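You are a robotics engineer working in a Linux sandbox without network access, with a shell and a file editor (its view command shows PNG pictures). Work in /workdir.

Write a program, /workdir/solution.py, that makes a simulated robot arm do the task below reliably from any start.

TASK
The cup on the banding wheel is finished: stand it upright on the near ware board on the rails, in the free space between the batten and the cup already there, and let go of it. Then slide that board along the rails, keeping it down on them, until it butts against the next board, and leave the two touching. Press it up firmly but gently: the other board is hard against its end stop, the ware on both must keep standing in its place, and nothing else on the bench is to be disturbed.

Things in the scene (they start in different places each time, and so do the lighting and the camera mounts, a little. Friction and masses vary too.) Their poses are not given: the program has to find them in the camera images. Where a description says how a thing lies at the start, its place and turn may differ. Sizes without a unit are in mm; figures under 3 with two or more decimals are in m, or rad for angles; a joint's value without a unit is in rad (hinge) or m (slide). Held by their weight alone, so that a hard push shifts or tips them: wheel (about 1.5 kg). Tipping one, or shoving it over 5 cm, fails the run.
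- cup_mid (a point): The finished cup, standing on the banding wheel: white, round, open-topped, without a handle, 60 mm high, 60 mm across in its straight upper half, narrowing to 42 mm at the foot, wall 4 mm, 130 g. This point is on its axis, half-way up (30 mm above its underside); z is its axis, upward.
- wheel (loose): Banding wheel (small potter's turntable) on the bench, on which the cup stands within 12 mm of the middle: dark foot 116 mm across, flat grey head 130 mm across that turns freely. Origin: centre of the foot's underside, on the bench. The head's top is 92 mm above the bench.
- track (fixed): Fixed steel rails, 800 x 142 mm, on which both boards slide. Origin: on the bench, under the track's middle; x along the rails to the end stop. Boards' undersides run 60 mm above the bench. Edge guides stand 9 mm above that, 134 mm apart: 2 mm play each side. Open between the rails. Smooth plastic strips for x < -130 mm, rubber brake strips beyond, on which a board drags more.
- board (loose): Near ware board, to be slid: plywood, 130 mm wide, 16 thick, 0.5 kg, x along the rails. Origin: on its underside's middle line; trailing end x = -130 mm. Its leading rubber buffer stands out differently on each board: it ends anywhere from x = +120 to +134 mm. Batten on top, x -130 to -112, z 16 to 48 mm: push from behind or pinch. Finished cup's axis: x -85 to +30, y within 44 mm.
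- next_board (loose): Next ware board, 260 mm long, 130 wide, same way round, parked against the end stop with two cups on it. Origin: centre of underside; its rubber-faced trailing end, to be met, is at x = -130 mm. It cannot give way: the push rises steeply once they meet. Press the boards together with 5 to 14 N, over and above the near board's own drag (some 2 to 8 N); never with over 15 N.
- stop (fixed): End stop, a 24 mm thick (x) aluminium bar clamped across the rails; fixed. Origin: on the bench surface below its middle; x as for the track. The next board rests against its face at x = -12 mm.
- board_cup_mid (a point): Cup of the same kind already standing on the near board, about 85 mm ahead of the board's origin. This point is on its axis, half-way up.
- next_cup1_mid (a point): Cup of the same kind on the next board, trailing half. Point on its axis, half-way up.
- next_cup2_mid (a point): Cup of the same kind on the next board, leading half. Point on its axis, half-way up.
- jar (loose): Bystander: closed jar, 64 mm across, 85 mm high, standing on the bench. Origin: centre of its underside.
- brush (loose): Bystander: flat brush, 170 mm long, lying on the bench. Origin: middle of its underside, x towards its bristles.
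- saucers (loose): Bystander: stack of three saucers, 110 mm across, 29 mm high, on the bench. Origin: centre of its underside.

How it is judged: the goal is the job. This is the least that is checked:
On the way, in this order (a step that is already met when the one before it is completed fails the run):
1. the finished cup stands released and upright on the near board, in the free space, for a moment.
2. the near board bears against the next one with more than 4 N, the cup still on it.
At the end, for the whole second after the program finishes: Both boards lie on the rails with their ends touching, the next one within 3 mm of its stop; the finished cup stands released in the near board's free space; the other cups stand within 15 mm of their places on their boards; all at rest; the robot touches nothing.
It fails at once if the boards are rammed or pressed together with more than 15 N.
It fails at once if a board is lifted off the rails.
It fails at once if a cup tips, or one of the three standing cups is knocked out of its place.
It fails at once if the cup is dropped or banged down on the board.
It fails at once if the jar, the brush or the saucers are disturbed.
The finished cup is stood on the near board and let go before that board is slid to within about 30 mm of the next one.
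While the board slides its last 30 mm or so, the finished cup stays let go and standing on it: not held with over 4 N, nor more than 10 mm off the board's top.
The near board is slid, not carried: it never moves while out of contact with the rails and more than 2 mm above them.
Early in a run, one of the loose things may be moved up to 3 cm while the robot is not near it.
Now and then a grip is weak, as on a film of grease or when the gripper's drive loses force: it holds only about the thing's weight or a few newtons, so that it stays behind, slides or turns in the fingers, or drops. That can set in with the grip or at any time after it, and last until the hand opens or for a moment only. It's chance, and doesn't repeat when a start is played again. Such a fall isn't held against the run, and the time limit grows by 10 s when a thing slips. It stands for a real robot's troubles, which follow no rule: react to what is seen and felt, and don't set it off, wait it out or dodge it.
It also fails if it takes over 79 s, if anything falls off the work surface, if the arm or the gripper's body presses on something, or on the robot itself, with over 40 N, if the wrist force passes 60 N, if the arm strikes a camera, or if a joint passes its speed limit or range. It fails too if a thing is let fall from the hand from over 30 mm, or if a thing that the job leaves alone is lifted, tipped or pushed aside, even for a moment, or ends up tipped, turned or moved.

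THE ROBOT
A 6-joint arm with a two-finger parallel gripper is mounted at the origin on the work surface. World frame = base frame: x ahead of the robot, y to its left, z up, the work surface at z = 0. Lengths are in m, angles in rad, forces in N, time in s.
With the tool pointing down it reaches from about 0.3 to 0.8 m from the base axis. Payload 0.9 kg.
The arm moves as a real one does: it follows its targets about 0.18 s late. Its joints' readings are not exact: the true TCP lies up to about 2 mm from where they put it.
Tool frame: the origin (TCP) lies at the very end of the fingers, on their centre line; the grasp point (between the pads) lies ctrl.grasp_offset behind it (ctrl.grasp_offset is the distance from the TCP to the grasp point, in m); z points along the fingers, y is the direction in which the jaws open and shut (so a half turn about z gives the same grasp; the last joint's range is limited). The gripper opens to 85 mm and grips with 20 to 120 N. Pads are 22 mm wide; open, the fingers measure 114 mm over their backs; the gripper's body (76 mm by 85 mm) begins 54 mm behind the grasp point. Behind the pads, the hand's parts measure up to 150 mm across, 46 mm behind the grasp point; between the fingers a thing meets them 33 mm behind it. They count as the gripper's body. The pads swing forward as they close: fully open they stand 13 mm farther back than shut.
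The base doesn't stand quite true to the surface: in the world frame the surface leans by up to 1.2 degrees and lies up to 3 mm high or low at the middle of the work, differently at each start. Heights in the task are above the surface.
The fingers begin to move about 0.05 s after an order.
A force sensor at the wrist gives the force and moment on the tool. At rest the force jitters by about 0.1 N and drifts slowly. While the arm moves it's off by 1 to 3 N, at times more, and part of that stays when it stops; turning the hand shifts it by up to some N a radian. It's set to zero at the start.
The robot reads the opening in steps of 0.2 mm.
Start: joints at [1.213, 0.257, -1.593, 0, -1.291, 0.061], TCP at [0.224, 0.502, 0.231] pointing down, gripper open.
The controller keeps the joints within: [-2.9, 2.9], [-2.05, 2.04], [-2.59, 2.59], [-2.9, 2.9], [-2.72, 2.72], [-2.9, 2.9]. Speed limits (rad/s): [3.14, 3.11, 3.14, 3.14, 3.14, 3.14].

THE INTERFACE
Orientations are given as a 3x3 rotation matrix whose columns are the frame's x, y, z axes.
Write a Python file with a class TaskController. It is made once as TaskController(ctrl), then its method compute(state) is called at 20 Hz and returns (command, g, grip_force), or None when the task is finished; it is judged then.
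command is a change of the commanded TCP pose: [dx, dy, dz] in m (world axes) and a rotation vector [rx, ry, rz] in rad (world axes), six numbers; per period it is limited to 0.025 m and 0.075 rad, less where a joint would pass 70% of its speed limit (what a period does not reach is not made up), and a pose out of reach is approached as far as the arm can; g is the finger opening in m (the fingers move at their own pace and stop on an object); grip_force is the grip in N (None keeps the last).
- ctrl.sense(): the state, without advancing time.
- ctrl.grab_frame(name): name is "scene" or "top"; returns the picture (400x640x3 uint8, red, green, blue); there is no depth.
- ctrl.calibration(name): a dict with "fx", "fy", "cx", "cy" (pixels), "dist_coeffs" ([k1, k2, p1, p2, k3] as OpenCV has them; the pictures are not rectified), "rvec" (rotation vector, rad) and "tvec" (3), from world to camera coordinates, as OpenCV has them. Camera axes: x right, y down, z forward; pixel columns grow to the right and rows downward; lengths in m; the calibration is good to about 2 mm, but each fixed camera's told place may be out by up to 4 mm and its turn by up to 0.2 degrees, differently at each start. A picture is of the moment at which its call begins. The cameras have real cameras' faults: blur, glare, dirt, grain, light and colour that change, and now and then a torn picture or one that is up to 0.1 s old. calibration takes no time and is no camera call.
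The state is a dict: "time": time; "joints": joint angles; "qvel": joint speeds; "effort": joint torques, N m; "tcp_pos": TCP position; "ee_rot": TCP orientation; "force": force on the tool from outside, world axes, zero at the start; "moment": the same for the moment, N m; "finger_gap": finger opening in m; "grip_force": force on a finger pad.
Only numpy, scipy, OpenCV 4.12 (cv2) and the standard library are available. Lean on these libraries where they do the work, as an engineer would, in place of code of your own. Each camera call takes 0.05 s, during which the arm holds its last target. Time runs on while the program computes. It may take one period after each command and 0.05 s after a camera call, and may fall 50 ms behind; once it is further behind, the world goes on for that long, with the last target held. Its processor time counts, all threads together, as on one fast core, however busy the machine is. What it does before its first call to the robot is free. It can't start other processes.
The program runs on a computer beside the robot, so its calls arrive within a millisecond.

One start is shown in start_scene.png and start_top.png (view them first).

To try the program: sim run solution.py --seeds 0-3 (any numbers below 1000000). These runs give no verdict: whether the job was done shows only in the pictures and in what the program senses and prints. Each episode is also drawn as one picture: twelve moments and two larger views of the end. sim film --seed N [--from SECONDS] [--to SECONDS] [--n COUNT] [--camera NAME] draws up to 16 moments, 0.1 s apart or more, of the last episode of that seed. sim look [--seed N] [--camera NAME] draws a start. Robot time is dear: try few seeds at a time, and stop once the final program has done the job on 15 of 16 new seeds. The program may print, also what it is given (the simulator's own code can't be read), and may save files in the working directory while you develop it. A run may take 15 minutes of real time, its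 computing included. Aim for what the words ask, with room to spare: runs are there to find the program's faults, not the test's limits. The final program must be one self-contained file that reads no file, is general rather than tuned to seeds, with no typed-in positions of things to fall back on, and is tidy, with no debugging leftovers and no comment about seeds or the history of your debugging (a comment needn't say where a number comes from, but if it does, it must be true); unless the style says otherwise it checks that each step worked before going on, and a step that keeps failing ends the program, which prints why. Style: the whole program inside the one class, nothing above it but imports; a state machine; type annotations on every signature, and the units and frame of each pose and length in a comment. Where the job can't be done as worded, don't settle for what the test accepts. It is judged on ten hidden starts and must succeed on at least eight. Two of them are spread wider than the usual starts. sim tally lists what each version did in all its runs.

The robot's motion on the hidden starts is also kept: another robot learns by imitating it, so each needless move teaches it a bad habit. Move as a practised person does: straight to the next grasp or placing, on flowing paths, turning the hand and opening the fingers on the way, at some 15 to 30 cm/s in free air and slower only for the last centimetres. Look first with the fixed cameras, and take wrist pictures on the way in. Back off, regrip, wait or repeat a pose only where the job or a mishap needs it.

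```bash
cd /workdir; ls -la; sim --help; nproc; python -c "import cv2,scipy,numpy,sys;print(cv2.__version__,scipy.__version__,numpy.__version__,sys.version)"
```

View /workdir/start_scene.png

View /workdir/start_top.png

```text
total 816
drwxr-xr-x  3 agent agent   4096 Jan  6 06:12 .
drwxr-xr-x 23 root  root    4096 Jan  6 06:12 ..
drwxr-xr-x  2 agent agent   4096 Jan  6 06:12 pics
-rw-r--r--  1 agent agent 542539 Jan  1  1970 start_scene.png
-rw-r--r--  1 agent agent 274552 Jan  1  1970 start_top.png
usage: sim [-h] {run,look,film,tally} ...

positional arguments:
  {run,look,film,tally}

options:
  -h, --help            show this help message and exit
4
4.12.0 1.16.1 2.3.5 3.13.15 (main, Aug  5 2026, 12:25:43) [GCC 15.3.0]
```

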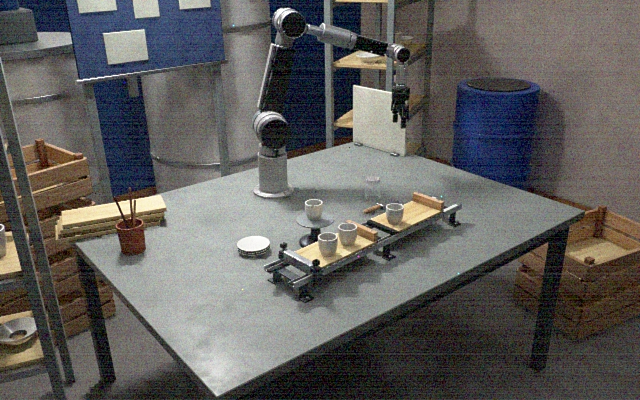

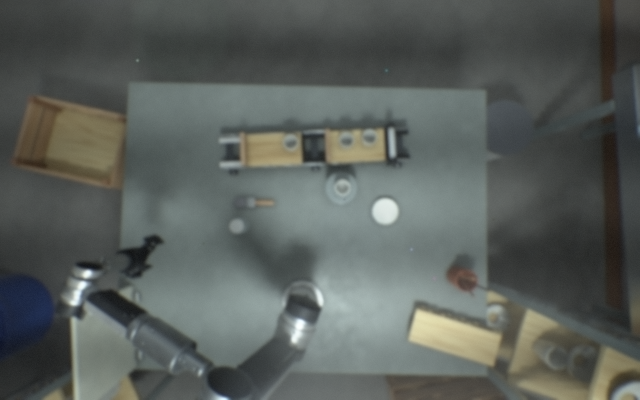

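```bash
cd /workdir; for c in run look film tally; do sim $c --help; done; ls pics
mkdir -p data; cat > grab.py <<'E'
import numpy as np, pickle, time, os, glob
class TaskController:
    def __init__(s, ctrl):
        s.c=ctrl
    def compute(s,state):
        c=s.c
        d={'state':state,'go':c.grasp_offset,'cal':{n:c.calibration(n) for n in('scene','top')},'scene':[],'top':[]}
        for i in range(5):
            for n in('scene','top'): d[n].append(c.grab_frame(n))
        print(state,d['go'],d['cal'], [a for a in dir(c) if not a.startswith('_')])
        pickle.dump(d,open('data/g_%d.pkl'%time.time_ns(),'wb'))
        return None
E
sim run grab.py --seeds 0-1; ls data pics
```

```text
usage: sim run [-h] [--seeds SEEDS] [--film] program

positional arguments:
  program

options:
  -h, --help     show this help message and exit
  --seeds SEEDS
  --film
usage: sim look [-h] [--seed SEED] [--camera CAMERA]

options:
  -h, --help       show this help message and exit
  --seed SEED
  --camera CAMERA
usage: sim film [-h] [--seed SEED] [--from START] [--to STOP] [--n N]
                [--camera CAMERA]

options:
  -h, --help       show this help message and exit
  --seed SEED
  --from START
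  --to STOP
  --n N
  --camera CAMERA
usage: sim tally [-h] [program]

positional arguments:
  program

options:
  -h, --help  show this help message and exit
seed 0: ran (1.8 s)
  peaks (forces smoothed over 0.04 s; joint_speed as a share of its limit): {'wrist_N': 0.07, 'joint_speed': 0.0}
  printed:
    {'time': 0.0, 'joints': array([ 1.21259558e+00,  2.57656727e-01, -1.59394068e+00,  7.07007810e-05,
           -1.29109741e+00,  6.05843003e-02]), 'qvel': array([ 2.04411319e-04, -1.32202352e-04, -1.19728006e-03, -7.72210886e-04,
            6.28443077e-05, -3.60490665e-04]), 'effort': array([-5.18224090e-02, -2.07430264e+01,  1.66823194e+01, -5.76491486e-01,
           -2.13555651e-02,  2.99157195e-03]), 'tcp_pos': array([0.22353745, 0.50221166, 0.23074854]), 'ee_rot': array([[ 4.06668408e-01,  9.13575724e-01, -4.50045931e-04],
           [ 9.13575167e-01, -4.06668657e-01, -1.00838054e-03],
           [-1.10425156e-03, -1.07427786e-06, -9.99999390e-01]]), 'force': array([0., 0., 0.]), 'moment': array([-5.07420205e-05, -7.13956440e-04,  4.31879676e-04]), 'grip_force': 0.0, 'finger_gap': 0.085436} 0.0187 {'scene': {'fx': 590.0, 'fy': 590.0, 'cx': 324.4, 'cy': 206.8, 'dist_coeffs': array([0., 0., 0., 0., 0.]), 'rvec': array([ 1.83577177,  0.88067024, -0.55607661]), 'tvec': array([-0.23367019, -0.07091592,  2.47606398])}, 'top': {'fx': 289.15555555555557, 'fy': 289.15555555555557, 'cx': 321.6333333333333, 'cy': 196.1, 'dist_coeffs': array([0., 0., 0., 0., 0.]), 'rvec': array([ 2.17689036, -2.19048561,  0.06275726]), 'tvec': array([-0.07545409,  0.46072152,  1.20953953])}} ['PlanningError', 'calibration', 'grab_frame', 'grasp_offset', 'sense']
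seed 1: ran (1.8 s)
  peaks (forces smoothed over 0.04 s; joint_speed as a share of its limit): {'wrist_N': 0.02, 'joint_speed': 0.0}
  printed:
    {'time': 0.0, 'joints': array([ 1.21261078e+00,  2.57654681e-01, -1.59396862e+00,  6.62374057e-05,
           -1.29110001e+00,  6.06038295e-02]), 'qvel': array([-3.62506918e-04,  3.77126843e-05, -7.98083642e-04, -1.74978154e-04,
            9.83404086e-04,  9.46563303e-05]), 'effort': array([-3.37768999e-01, -2.03429906e+01,  1.29161946e+01, -5.98844409e-01,
            2.11744111e-02,  6.99006878e-03]), 'tcp_pos': array([0.22352655, 0.50220256, 0.23073745]), 'ee_rot': array([[ 4.06671226e-01,  9.13574467e-01, -4.56006551e-04],
           [ 9.13573879e-01, -4.06671481e-01, -1.03658831e-03],
           [-1.13244547e-03,  4.95496585e-06, -9.99999359e-01]]), 'force': array([0., 0., 0.]), 'moment': array([0.00827516, 0.00551646, 0.00311817]), 'grip_force': 0.0, 'finger_gap': 0.085436} 0.0187 {'scene': {'fx': 590.0, 'fy': 590.0, 'cx': 324.4, 'cy': 206.8, 'dist_coeffs': array([0., 0., 0., 0., 0.]), 'rvec': array([ 1.82530593,  0.85587335, -0.57227292]), 'tvec': array([-0.2414441 , -0.06587763,  2.47562272])}, 'top': {'fx': 289.15555555555557, 'fy': 289.15555555555557, 'cx': 321.6333333333333, 'cy': 196.1, 'dist_coeffs': array([0., 0., 0., 0., 0.]), 'rvec': array([ 2.16944962, -2.2137336 ,  0.06661318]), 'tvec': array([-0.05648231,  0.46027408,  1.23251454])}} ['PlanningError', 'calibration', 'grab_frame', 'grasp_offset', 'sense']
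2 run
data:
g_1799215969685213270.pkl
g_1799215970724516183.pkl

pics:
```

```bash
cd /workdir; sed -i '/print(/d' grab.py; sim run grab.py --seeds 2-15 | grep -c ran; i=0; for f in $(ls data/g_*.pkl); do mv $f data/s$i.pkl; i=$((i+1)); done; ls data pics
cat > mont.py <<'E'
import pickle,numpy as np,cv2
D=[pickle.load(open(f'data/s{i}.pkl','rb')) for i in range(16)]
for n,box in (('top',(170,60,490,260)),('scene',(200,140,520,340))):
    t=[cv2.resize(np.mean(d[n],0).astype('uint8')[box[1]:box[3],box[0]:box[2],::-1],None,fx=1.5,fy=1.5,interpolation=cv2.INTER_CUBIC) for d in D]
    cv2.imwrite(f'pics/m_{n}.png',np.vstack([np.hstack(t[i:i+4]) for i in range(0,16,4)]))
for d in D:
    for n in('top','scene'):
        c=d['cal'][n];R=cv2.Rodrigues(c['rvec'])[0];print(n,(-R.T@c['tvec']).round(3),c['fx'],c['dist_coeffs'],end=' ')
    print()
E
python mont.py
```

View /workdir/pics/m_top.png

View /workdir/pics/m_scene.png

```text
14
data:
s0.pkl
s1.pkl
s10.pkl
s11.pkl
s12.pkl
s13.pkl
s14.pkl
s15.pkl
s2.pkl
s3.pkl
s4.pkl
s5.pkl
s6.pkl
s7.pkl
s8.pkl
s9.pkl

pics:
top [ 0.379 -0.089  1.237] 289.15555555555557 [0. 0. 0. 0. 0.] scene [ 1.916 -1.272  0.95 ] 590.0 [0. 0. 0. 0. 0.] 
top [ 0.385 -0.064  1.258] 289.15555555555557 [0. 0. 0. 0. 0.] scene [ 1.932 -1.282  0.902] 590.0 [0. 0. 0. 0. 0.] 
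top [ 0.362 -0.071  1.257] 289.15555555555557 [0. 0. 0. 0. 0.] scene [ 1.915 -1.278  0.97 ] 590.0 [0. 0. 0. 0. 0.] 
top [ 0.379 -0.073  1.265] 289.15555555555557 [0. 0. 0. 0. 0.] scene [ 1.943 -1.243  0.938] 590.0 [0. 0. 0. 0. 0.] 
top [ 0.369 -0.065  1.259] 289.15555555555557 [0. 0. 0. 0. 0.] scene [ 1.932 -1.27   0.937] 590.0 [0. 0. 0. 0. 0.] 
top [ 0.373 -0.074  1.247] 289.15555555555557 [0. 0. 0. 0. 0.] scene [ 1.921 -1.291  0.926] 590.0 [0. 0. 0. 0. 0.] 
top [ 0.419 -0.083  1.252] 289.15555555555557 [0. 0. 0. 0. 0.] scene [ 1.93  -1.272  0.932] 590.0 [0. 0. 0. 0. 0.] 
top [ 0.404 -0.053  1.251] 289.15555555555557 [0. 0. 0. 0. 0.] scene [ 1.954 -1.262  0.915] 590.0 [0. 0. 0. 0. 0.] 
top [ 0.389 -0.057  1.261] 289.15555555555557 [0. 0. 0. 0. 0.] scene [ 1.937 -1.249  0.923] 590.0 [0. 0. 0. 0. 0.] 
top [ 0.35  -0.093  1.24 ] 289.15555555555557 [0. 0. 0. 0. 0.] scene [ 1.902 -1.295  0.919] 590.0 [0. 0. 0. 0. 0.] 
top [ 0.417 -0.082  1.269] 289.15555555555557 [0. 0. 0. 0. 0.] scene [ 1.931 -1.265  0.919] 590.0 [0. 0. 0. 0. 0.] 
top [ 0.361 -0.064  1.263] 289.15555555555557 [0. 0. 0. 0. 0.] scene [ 1.903 -1.239  0.964] 590.0 [0. 0. 0. 0. 0.] 
top [ 0.367 -0.046  1.25 ] 289.15555555555557 [0. 0. 0. 0. 0.] scene [ 1.909 -1.248  0.991] 590.0 [0. 0. 0. 0. 0.] 
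top [ 0.412 -0.075  1.262] 289.15555555555557 [0. 0. 0. 0. 0.] scene [ 1.951 -1.267  0.928] 590.0 [0. 0. 0. 0. 0.] 
top [ 0.383 -0.057  1.253] 289.15555555555557 [0. 0. 0. 0. 0.] scene [ 1.926 -1.266  0.965] 590.0 [0. 0. 0. 0. 0.] 
top [ 0.365 -0.079  1.258] 289.15555555555557 [0. 0. 0. 0. 0.] scene [ 1.915 -1.3    0.919] 590.0 [0. 0. 0. 0. 0.]
```

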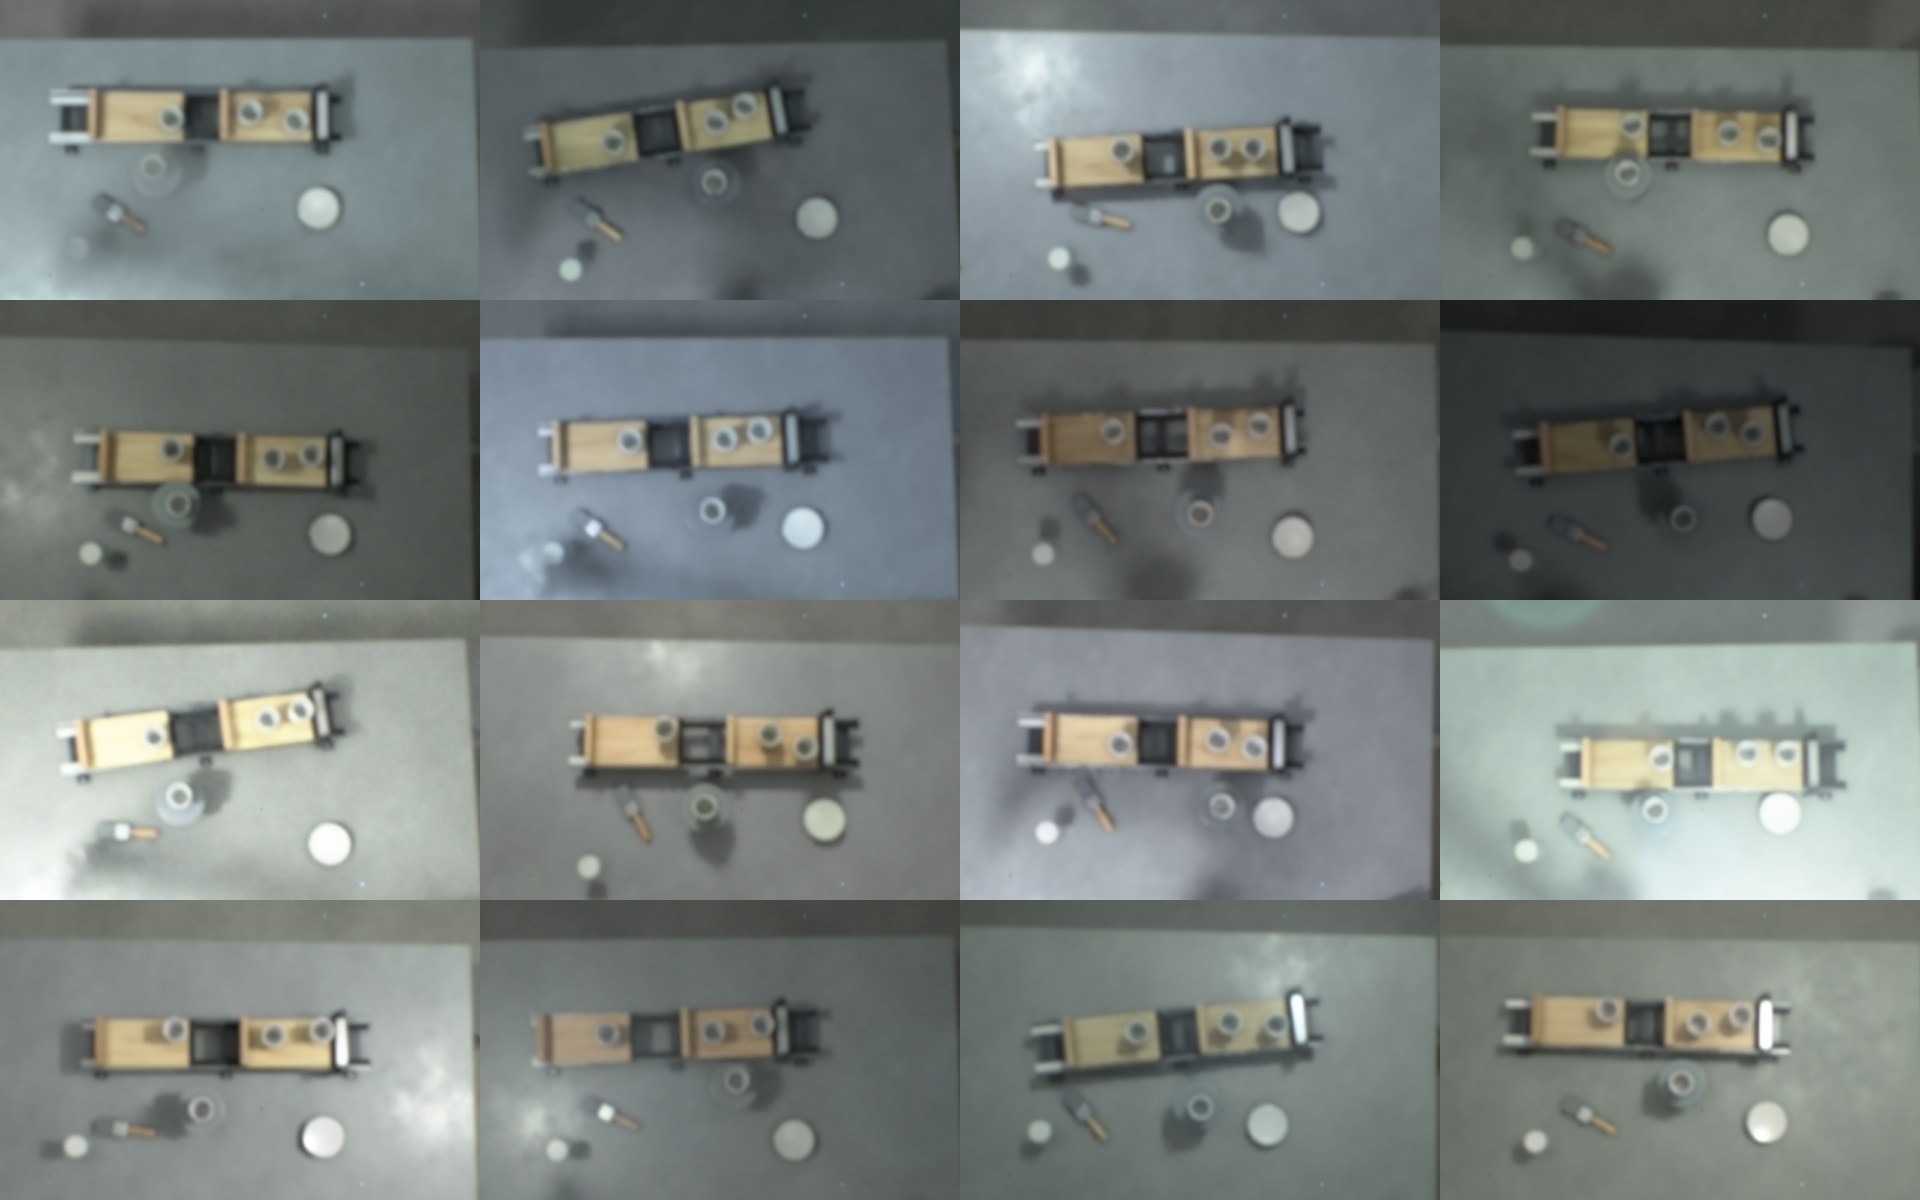

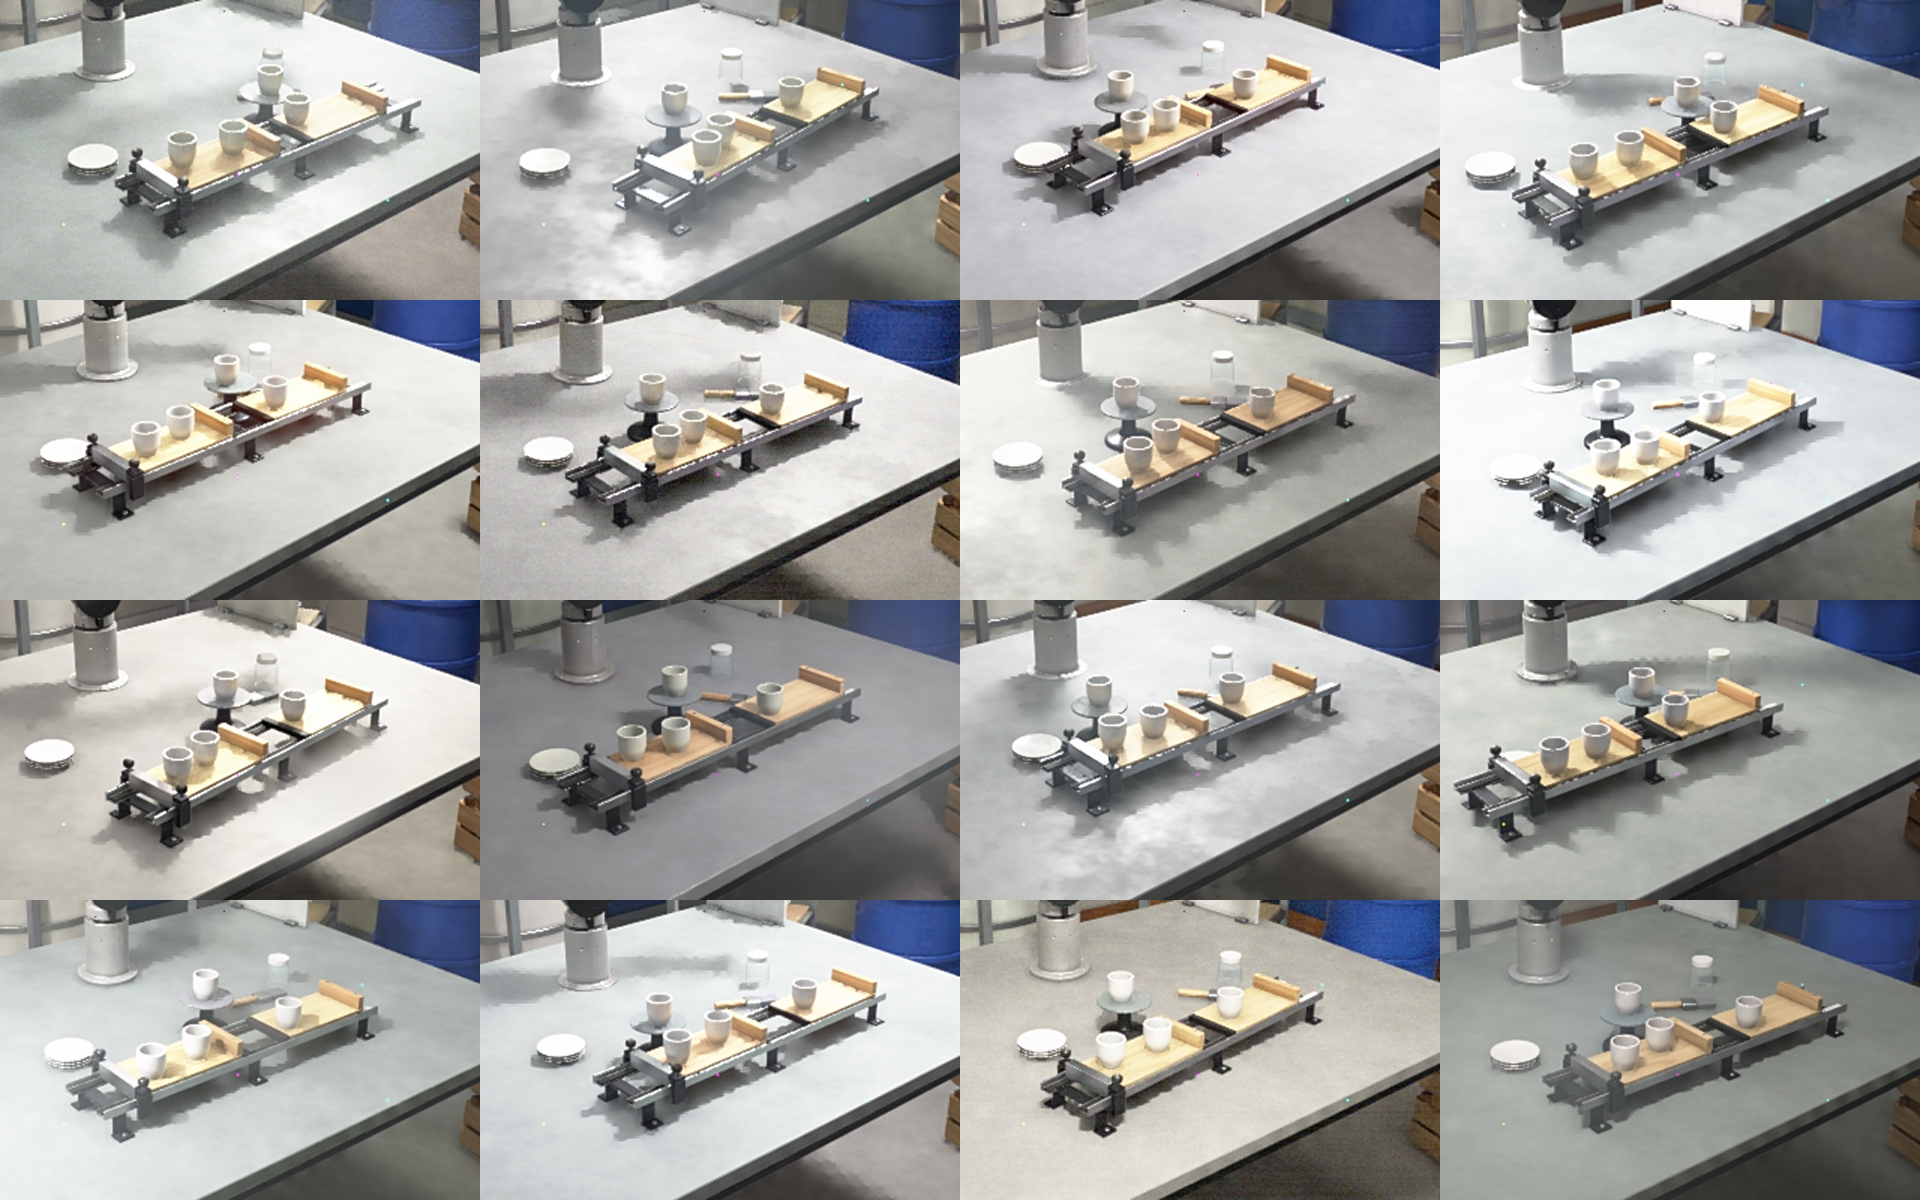

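```bash
cd /workdir; cat > util.py <<'E'
import pickle,numpy as np,cv2
def load(i): return pickle.load(open(f'data/s{i}.pkl','rb'))
def proj(c,P):
    R=cv2.Rodrigues(c['rvec'])[0];q=P@R.T+c['tvec'];return np.stack([c['fx']*q[...,0]/q[...,2]+c['cx'],c['fy']*q[...,1]/q[...,2]+c['cy']],-1)
def rect(img,c,z,x0=.8,x1=.2,y0=.5,y1=-.5,res=.001):
    Y,X=np.meshgrid(np.arange(y0,y1,-res),np.arange(x0,x1,-res));uv=proj(c,np.stack([X,Y,0*X+z],-1)).astype('float32')
    return cv2.remap(img,uv[...,0],uv[...,1],cv2.INTER_CUBIC)
E
python - <<'E'
from util import *
rows=[]
for i in (0,7,11):
    d=load(i);r=[]
    for n in('top','scene'):
        im=np.mean(d[n],0).astype('float32');o=rect(im,d['cal'][n],.076,x0=.8,x1=.3);o=o/np.percentile(o,99.5)*255
        r.append(o.clip(0,255).astype('uint8')[...,::-1])
    rows.append(np.hstack(r))
cv2.imwrite('pics/r.png',np.vstack(rows))
rows=[]
for i in (0,7,11):
    d=load(i)
    rows.append(np.hstack([cv2.resize(x[170:310,250:480,::-1].astype('uint8'),None,fx=4,fy=4,interpolation=cv2.INTER_CUBIC) for x in (d['scene'][0],np.median(d['scene'],0))]))
cv2.imwrite('pics/z.png',np.vstack(rows))
for i in range(16):
    d=load(i)
    print(i,[ [round(float(np.abs(f-np.median(d[n],0)).mean()),1) for f in d[n]] for n in('top','scene')])
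E
```

View /workdir/pics/r.png

View /workdir/pics/z.png

```text
0 [[0.7, 0.7, 0.7, 0.7, 0.7], [8.3, 8.2, 7.2, 8.0, 9.4]]
1 [[0.8, 0.8, 0.8, 0.8, 0.8], [2.3, 2.1, 1.8, 2.1, 2.4]]
2 [[0.8, 0.8, 0.8, 0.8, 0.8], [2.1, 1.9, 1.6, 1.9, 2.0]]
3 [[2.8, 2.5, 2.2, 2.5, 2.8], [4.1, 3.7, 3.3, 3.7, 4.2]]
4 [[1.7, 1.7, 1.5, 1.6, 1.7], [1.7, 1.5, 1.4, 1.5, 1.7]]
5 [[0.7, 0.7, 0.7, 0.7, 0.7], [5.9, 6.0, 6.0, 5.9, 6.0]]
6 [[2.2, 2.0, 1.9, 2.0, 2.2], [2.5, 2.5, 2.5, 2.5, 2.5]]
7 [[2.4, 2.3, 2.1, 2.3, 2.4], [0.1, 0.1, 0.1, 0.1, 0.1]]
8 [[1.8, 1.8, 1.8, 1.8, 1.9], [1.2, 1.2, 1.2, 1.2, 1.2]]
9 [[0.8, 0.8, 0.8, 0.8, 0.8], [0.6, 0.6, 0.5, 0.6, 0.6]]
10 [[0.7, 0.7, 0.7, 0.7, 0.7], [0.8, 0.8, 0.8, 0.8, 0.8]]
11 [[14.1, 12.5, 11.6, 12.5, 14.3], [0.1, 0.1, 0.1, 0.1, 0.1]]
12 [[0.7, 0.7, 0.7, 0.7, 0.7], [0.8, 0.7, 0.6, 0.7, 0.8]]
13 [[1.1, 1.1, 1.1, 1.1, 1.1], [1.2, 1.2, 1.2, 1.2, 1.2]]
14 [[7.8, 7.0, 6.0, 6.9, 7.8], [13.3, 12.4, 11.2, 12.4, 13.7]]
15 [[0.7, 0.7, 0.7, 0.7, 0.7], [1.5, 1.4, 1.2, 1.4, 1.5]]
```

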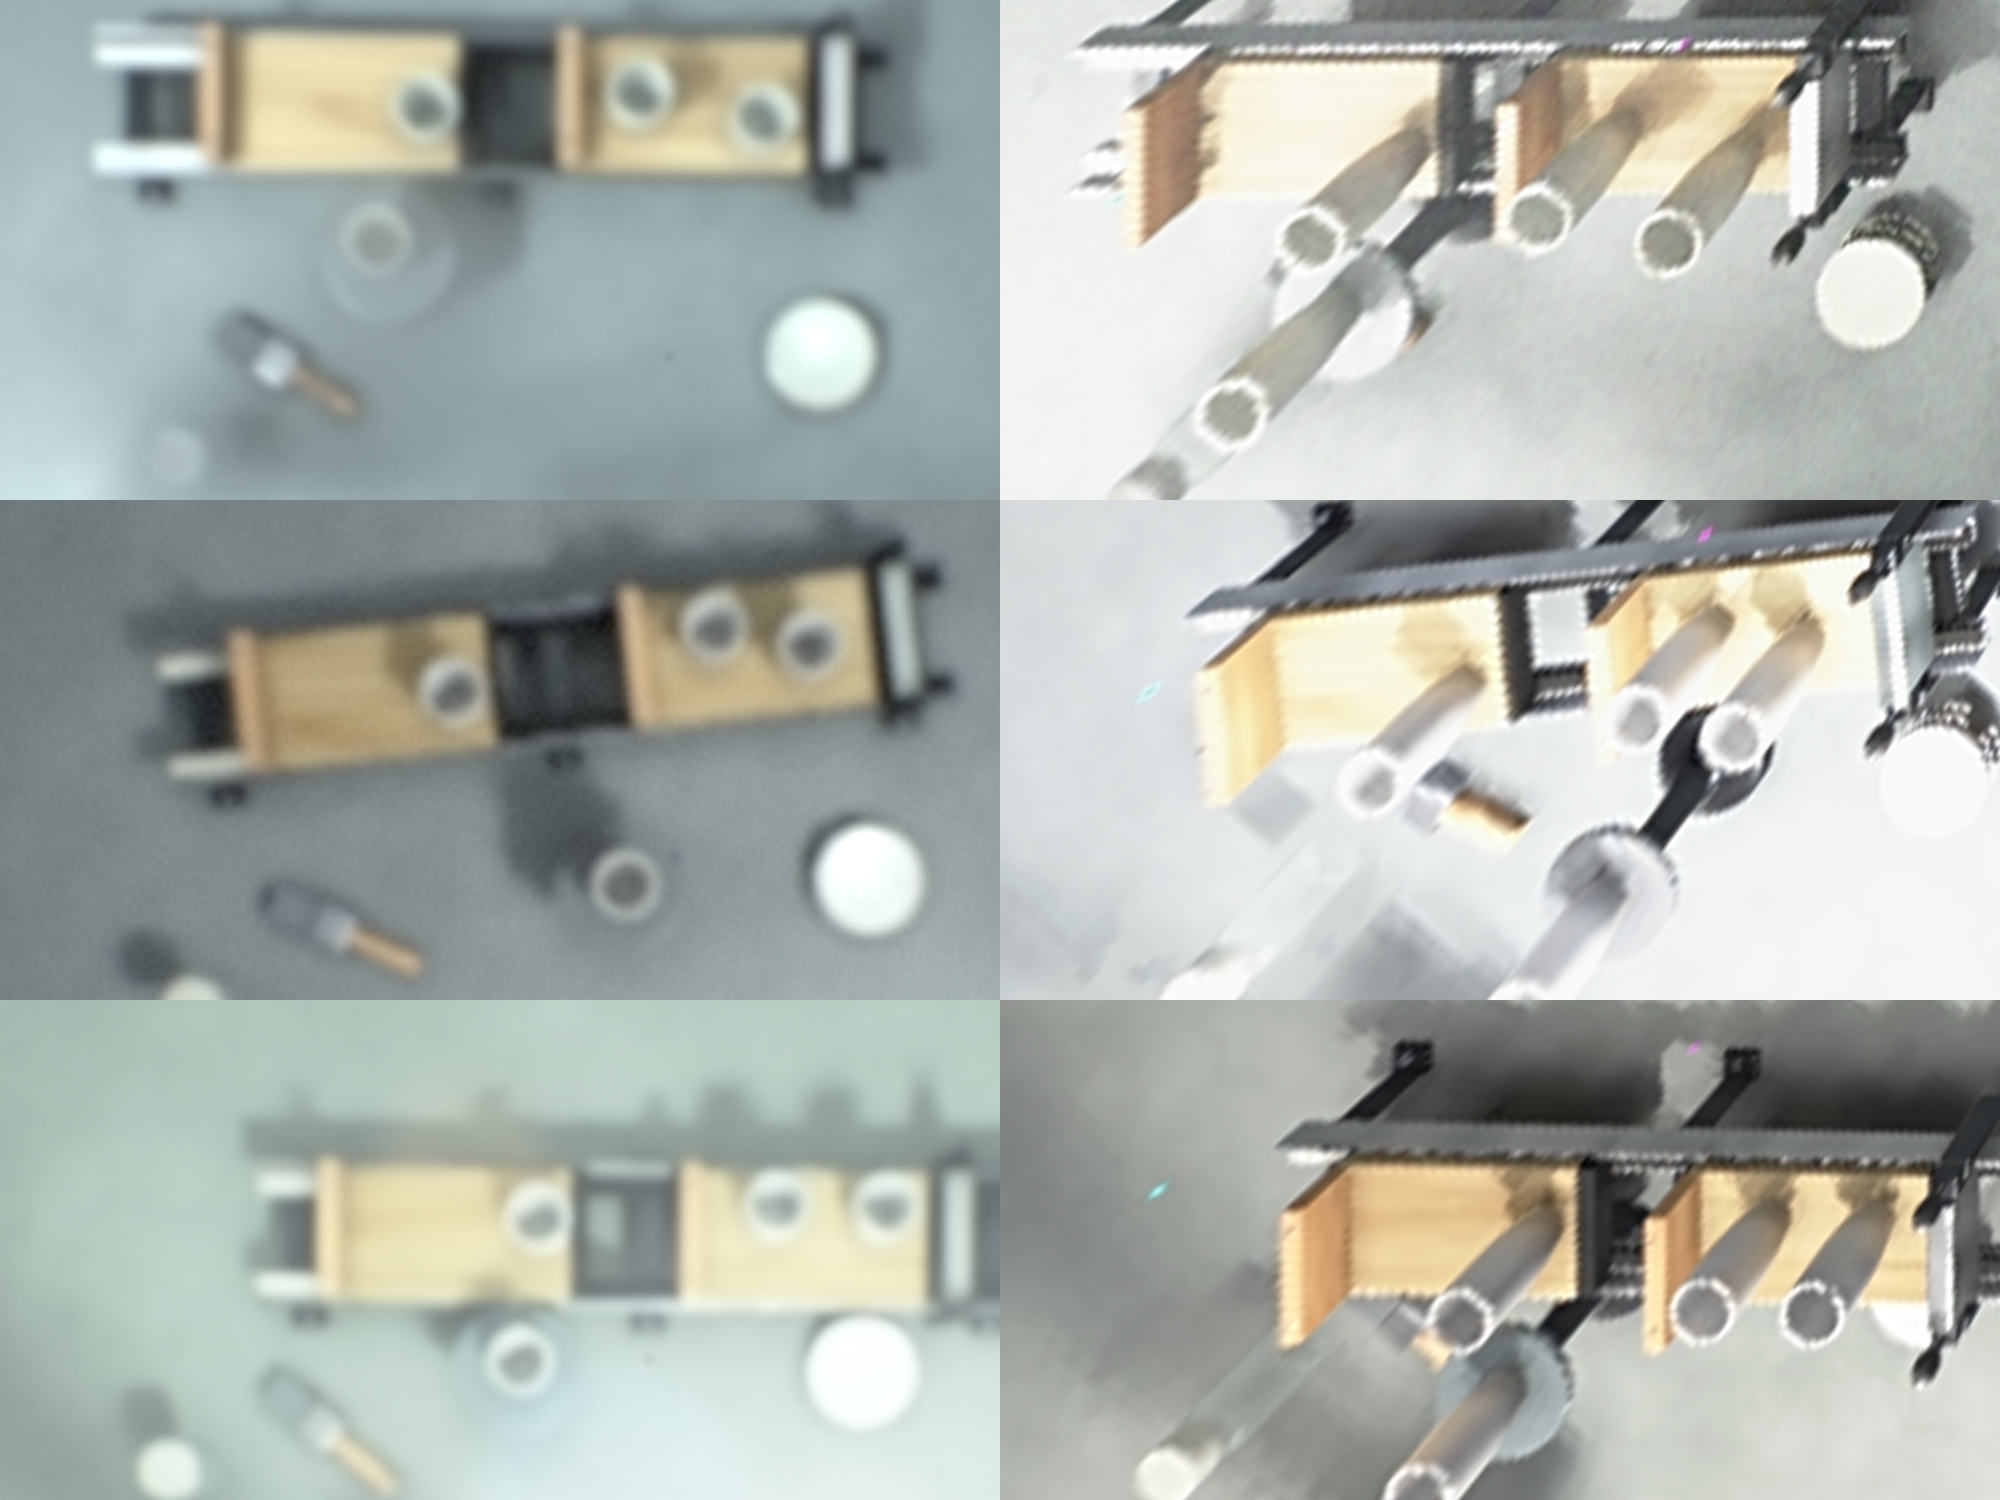

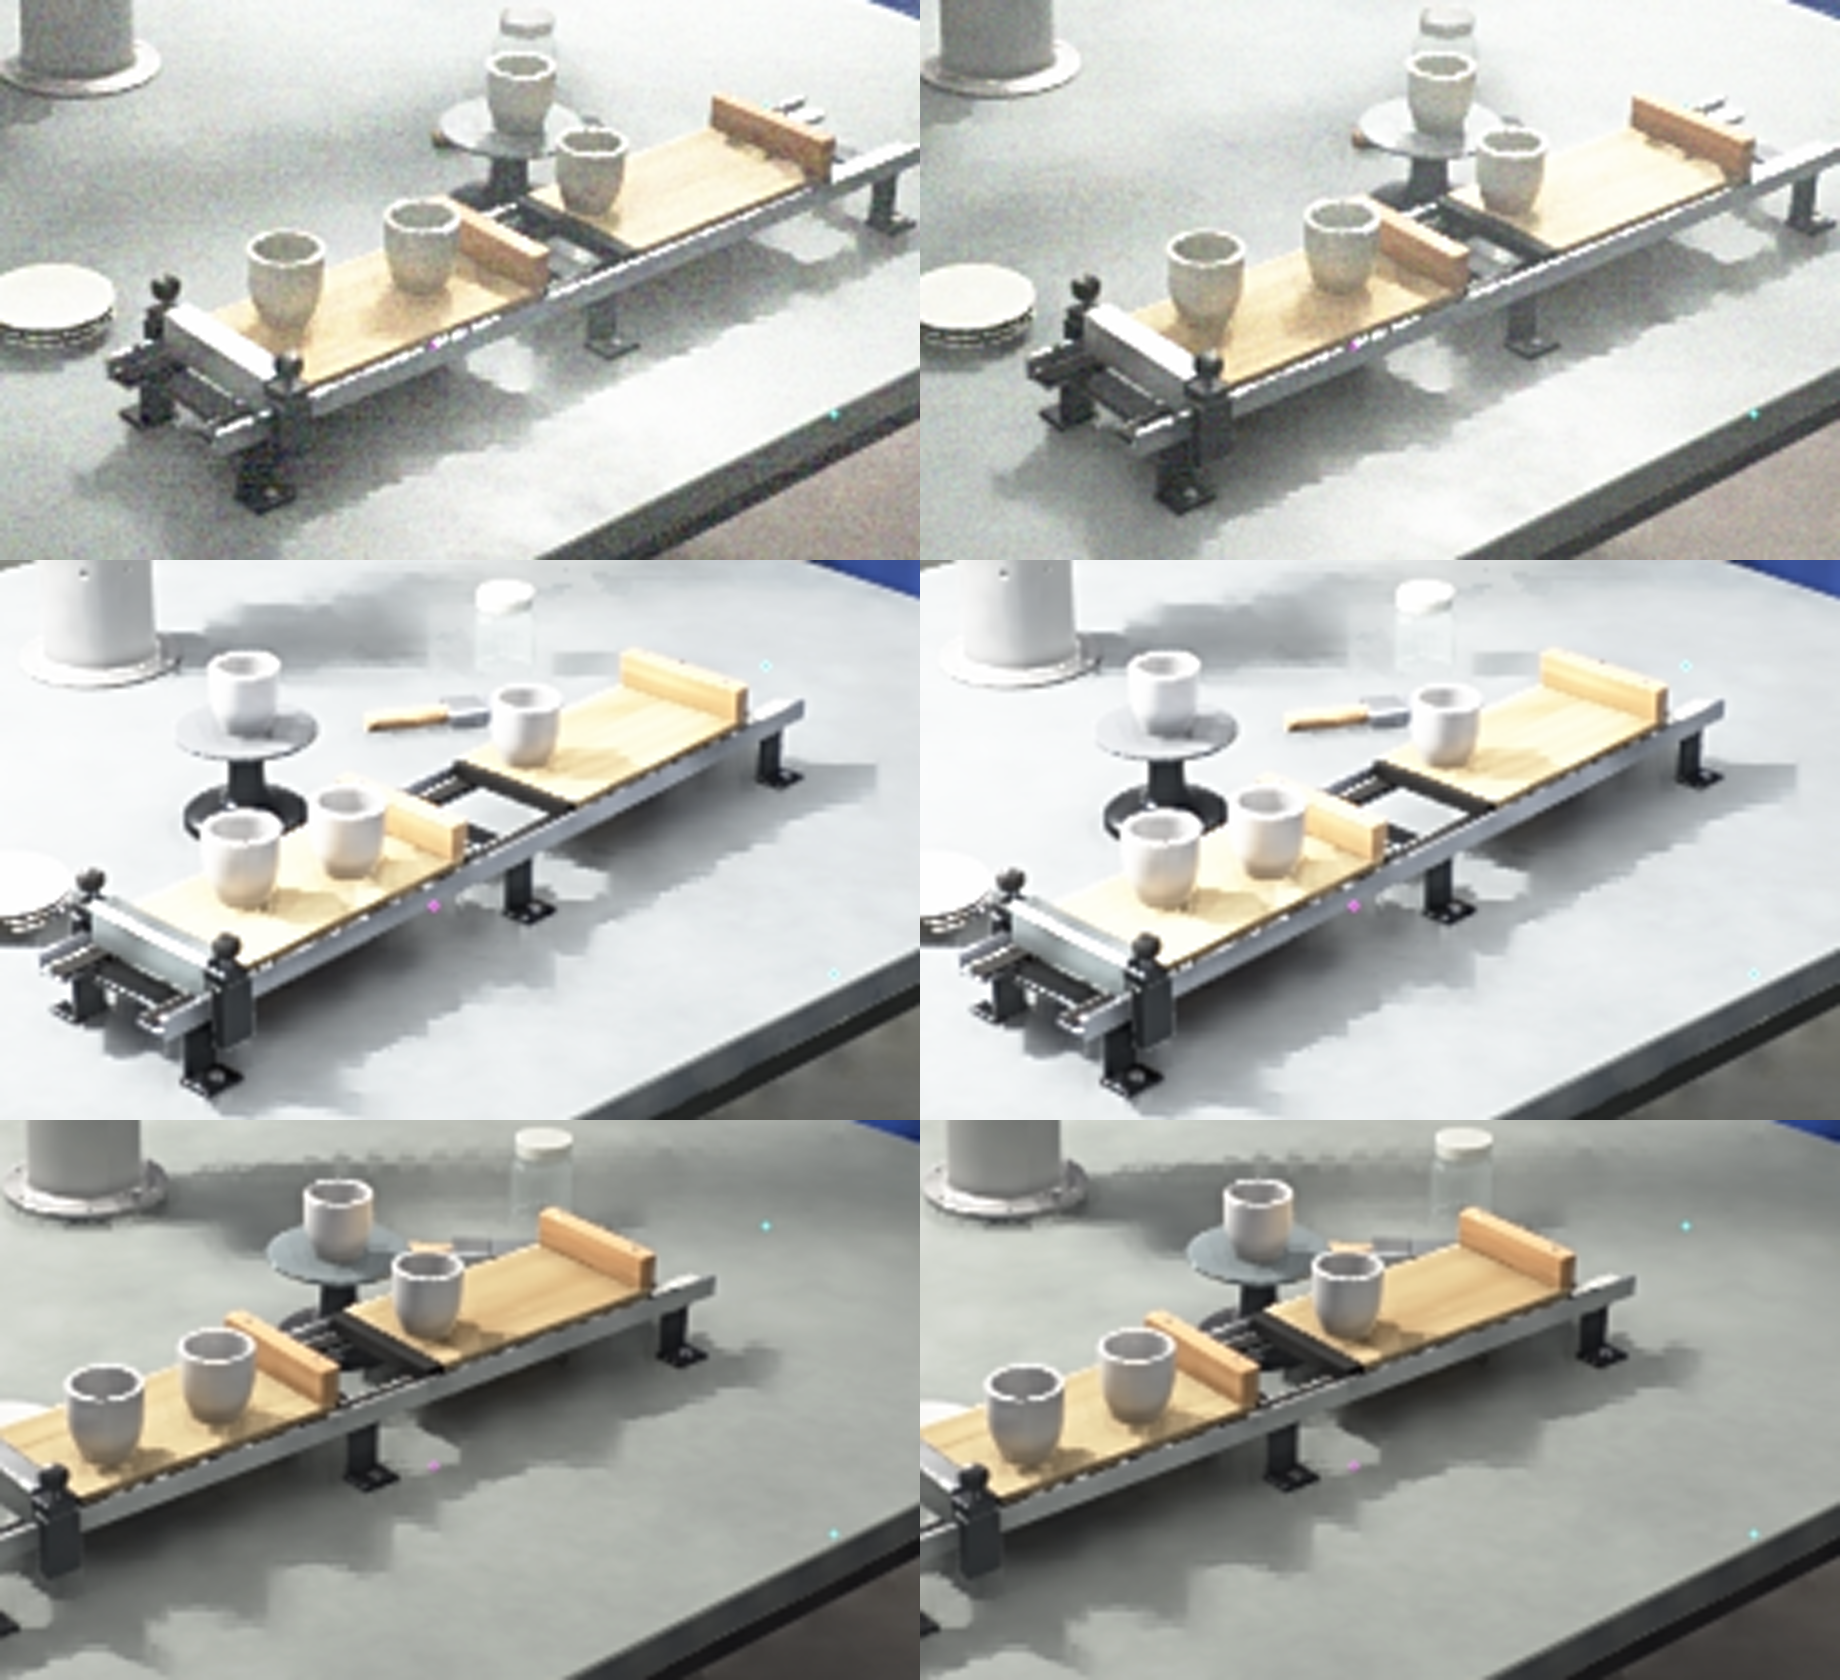

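```bash
cd /workdir; cat > p1.py <<'E'
from util import *
import time
def ring(res,r0,w,blur,half):
    a=np.arange(-half,half+1e-9,res);r=np.hypot(*np.meshgrid(a,a))
    return r,a
rows=[]
for i in range(16):
    d=load(i);c=d['cal']['top'];im=np.median(d['top'][:3],0).astype('float32')
    o=rect(im,c,.076,x0=.9,x1=.2,y0=.6,y1=-.6,res=.002)
    o=o/np.median(o.reshape(-1,3),0)
    w=(o[...,0]-o[...,2])/o.sum(2)
    g=rect(im.mean(2),c,.14,x0=.9,x1=.2,y0=.6,y1=-.6,res=.002)
    b=rect(im[...,2].copy(),c,.14,x0=.9,x1=.2,y0=.6,y1=-.6,res=.002)
    a=np.arange(-18,19)*.002;r=np.hypot(*np.meshgrid(a,a))
    T=np.exp(-((r-.026)/.008)**2).astype('float32');M=(r<.037).astype('float32')
    s=cv2.matchTemplate(b,T,cv2.TM_CCOEFF_NORMED,mask=M);s=np.pad(s,18)
    s0=s.copy();pk=[]
    for k in range(6):
        _,m,_,(u,v)=cv2.minMaxLoc(s);pk.append((round(m,2),round(.9-v*.002,3),round(.6-u*.002,3)));cv2.circle(s,(u,v),20,0,-1)
    print(i,pk,np.percentile(w,[50,85,97]).round(3))
    if i in(0,7,11,8):rows.append(np.hstack([w*1000+50,s0*255,b/b.max()*255]))
cv2.imwrite('pics/r.png',np.vstack(rows).clip(0,255).astype('uint8'))
E
python p1.py
```

View /workdir/pics/r.png

```text
0 [(0.76, 0.664, -0.252), (0.72, 0.674, 0.07), (0.72, 0.688, -0.136), (0.71, 0.55, 0.114), (0.42, 0.596, 0.32), (0.41, 0.808, 0.306)] [-0.004  0.008  0.127]
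1 [(0.82, 0.51, -0.082), (0.79, 0.664, -0.088), (0.73, 0.618, 0.18), (0.72, 0.706, -0.168), (0.41, 0.56, 0.022), (0.39, 0.646, 0.232)] [-0.003  0.006  0.116]
2 [(0.79, 0.42, -0.13), (0.77, 0.582, -0.128), (0.77, 0.584, -0.216), (0.65, 0.57, 0.126), (0.43, 0.702, 0.37), (0.41, 0.518, -0.032)] [-0.007  0.01   0.128]
3 [(0.81, 0.536, 0.048), (0.77, 0.644, -0.218), (0.7, 0.662, 0.036), (0.65, 0.628, -0.32), (0.49, 0.562, 0.252), (0.41, 0.682, -0.104)] [-0.007  0.004  0.132]
4 [(0.81, 0.588, -0.292), (0.74, 0.576, -0.19), (0.73, 0.452, 0.054), (0.64, 0.596, 0.074), (0.45, 0.622, -0.132), (0.43, 0.356, 0.082)] [-0.003  0.003  0.117]
5 [(0.88, 0.424, -0.086), (0.84, 0.608, -0.118), (0.78, 0.608, 0.126), (0.78, 0.63, -0.21), (0.44, 0.632, -0.162), (0.4, 0.664, 0.238)] [-0.004  0.003  0.128]
6 [(0.81, 0.434, -0.112), (0.77, 0.634, -0.164), (0.77, 0.662, -0.264), (0.72, 0.644, 0.116), (0.53, 0.542, 0.304), (0.49, 0.548, -0.018)] [-0.008  0.     0.119]
7 [(0.87, 0.414, -0.122), (0.73, 0.596, 0.04), (0.73, 0.656, -0.206), (0.71, 0.64, -0.298), (0.52, 0.704, -0.406), (0.45, 0.404, 0.216)] [-0.007  0.003  0.139]
8 [(0.81, 0.484, 0.056), (0.79, 0.68, -0.176), (0.75, 0.702, -0.266), (0.71, 0.64, 0.12), (0.53, 0.82, 0.088), (0.49, 0.536, 0.3)] [-0.002  0.004  0.074]
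9 [(0.79, 0.6, -0.3), (0.72, 0.44, -0.048), (0.64, 0.634, -0.21), (0.59, 0.64, 0.062), (0.42, 0.52, -0.072), (0.4, 0.736, 0.466)] [-0.003  0.008  0.128]
10 [(0.81, 0.602, -0.154), (0.79, 0.584, 0.1), (0.77, 0.428, -0.17), (0.74, 0.582, -0.248), (0.43, 0.48, -0.508), (0.4, 0.788, 0.094)] [-0.004  0.004  0.118]
11 [(0.81, 0.578, -0.37), (0.8, 0.434, -0.024), (0.78, 0.58, -0.268), (0.77, 0.568, -0.038), (0.46, 0.466, -0.142), (0.43, 0.478, 0.176)] [-0.002  0.009  0.079]
12 [(0.79, 0.436, -0.008), (0.77, 0.646, -0.318), (0.77, 0.644, 0.064), (0.76, 0.632, -0.192), (0.42, 0.672, 0.48), (0.41, 0.346, -0.174)] [-0.007  0.001  0.119]
13 [(0.85, 0.512, -0.14), (0.81, 0.64, -0.078), (0.77, 0.658, -0.206), (0.71, 0.638, 0.196), (0.43, 0.622, -0.24), (0.43, 0.768, -0.084)] [-0.007  0.     0.097]
14 [(0.83, 0.424, -0.106), (0.82, 0.616, 0.06), (0.75, 0.646, -0.178), (0.72, 0.642, -0.298), (0.44, 0.606, -0.264), (0.39, 0.34, 0.162)] [-0.005 -0.002  0.079]
15 [(0.84, 0.676, -0.244), (0.83, 0.498, -0.09), (0.82, 0.688, 0.104), (0.79, 0.656, -0.134), (0.45, 0.732, -0.356), (0.45, 0.836, 0.434)] [-0.004 -0.     0.106]
```

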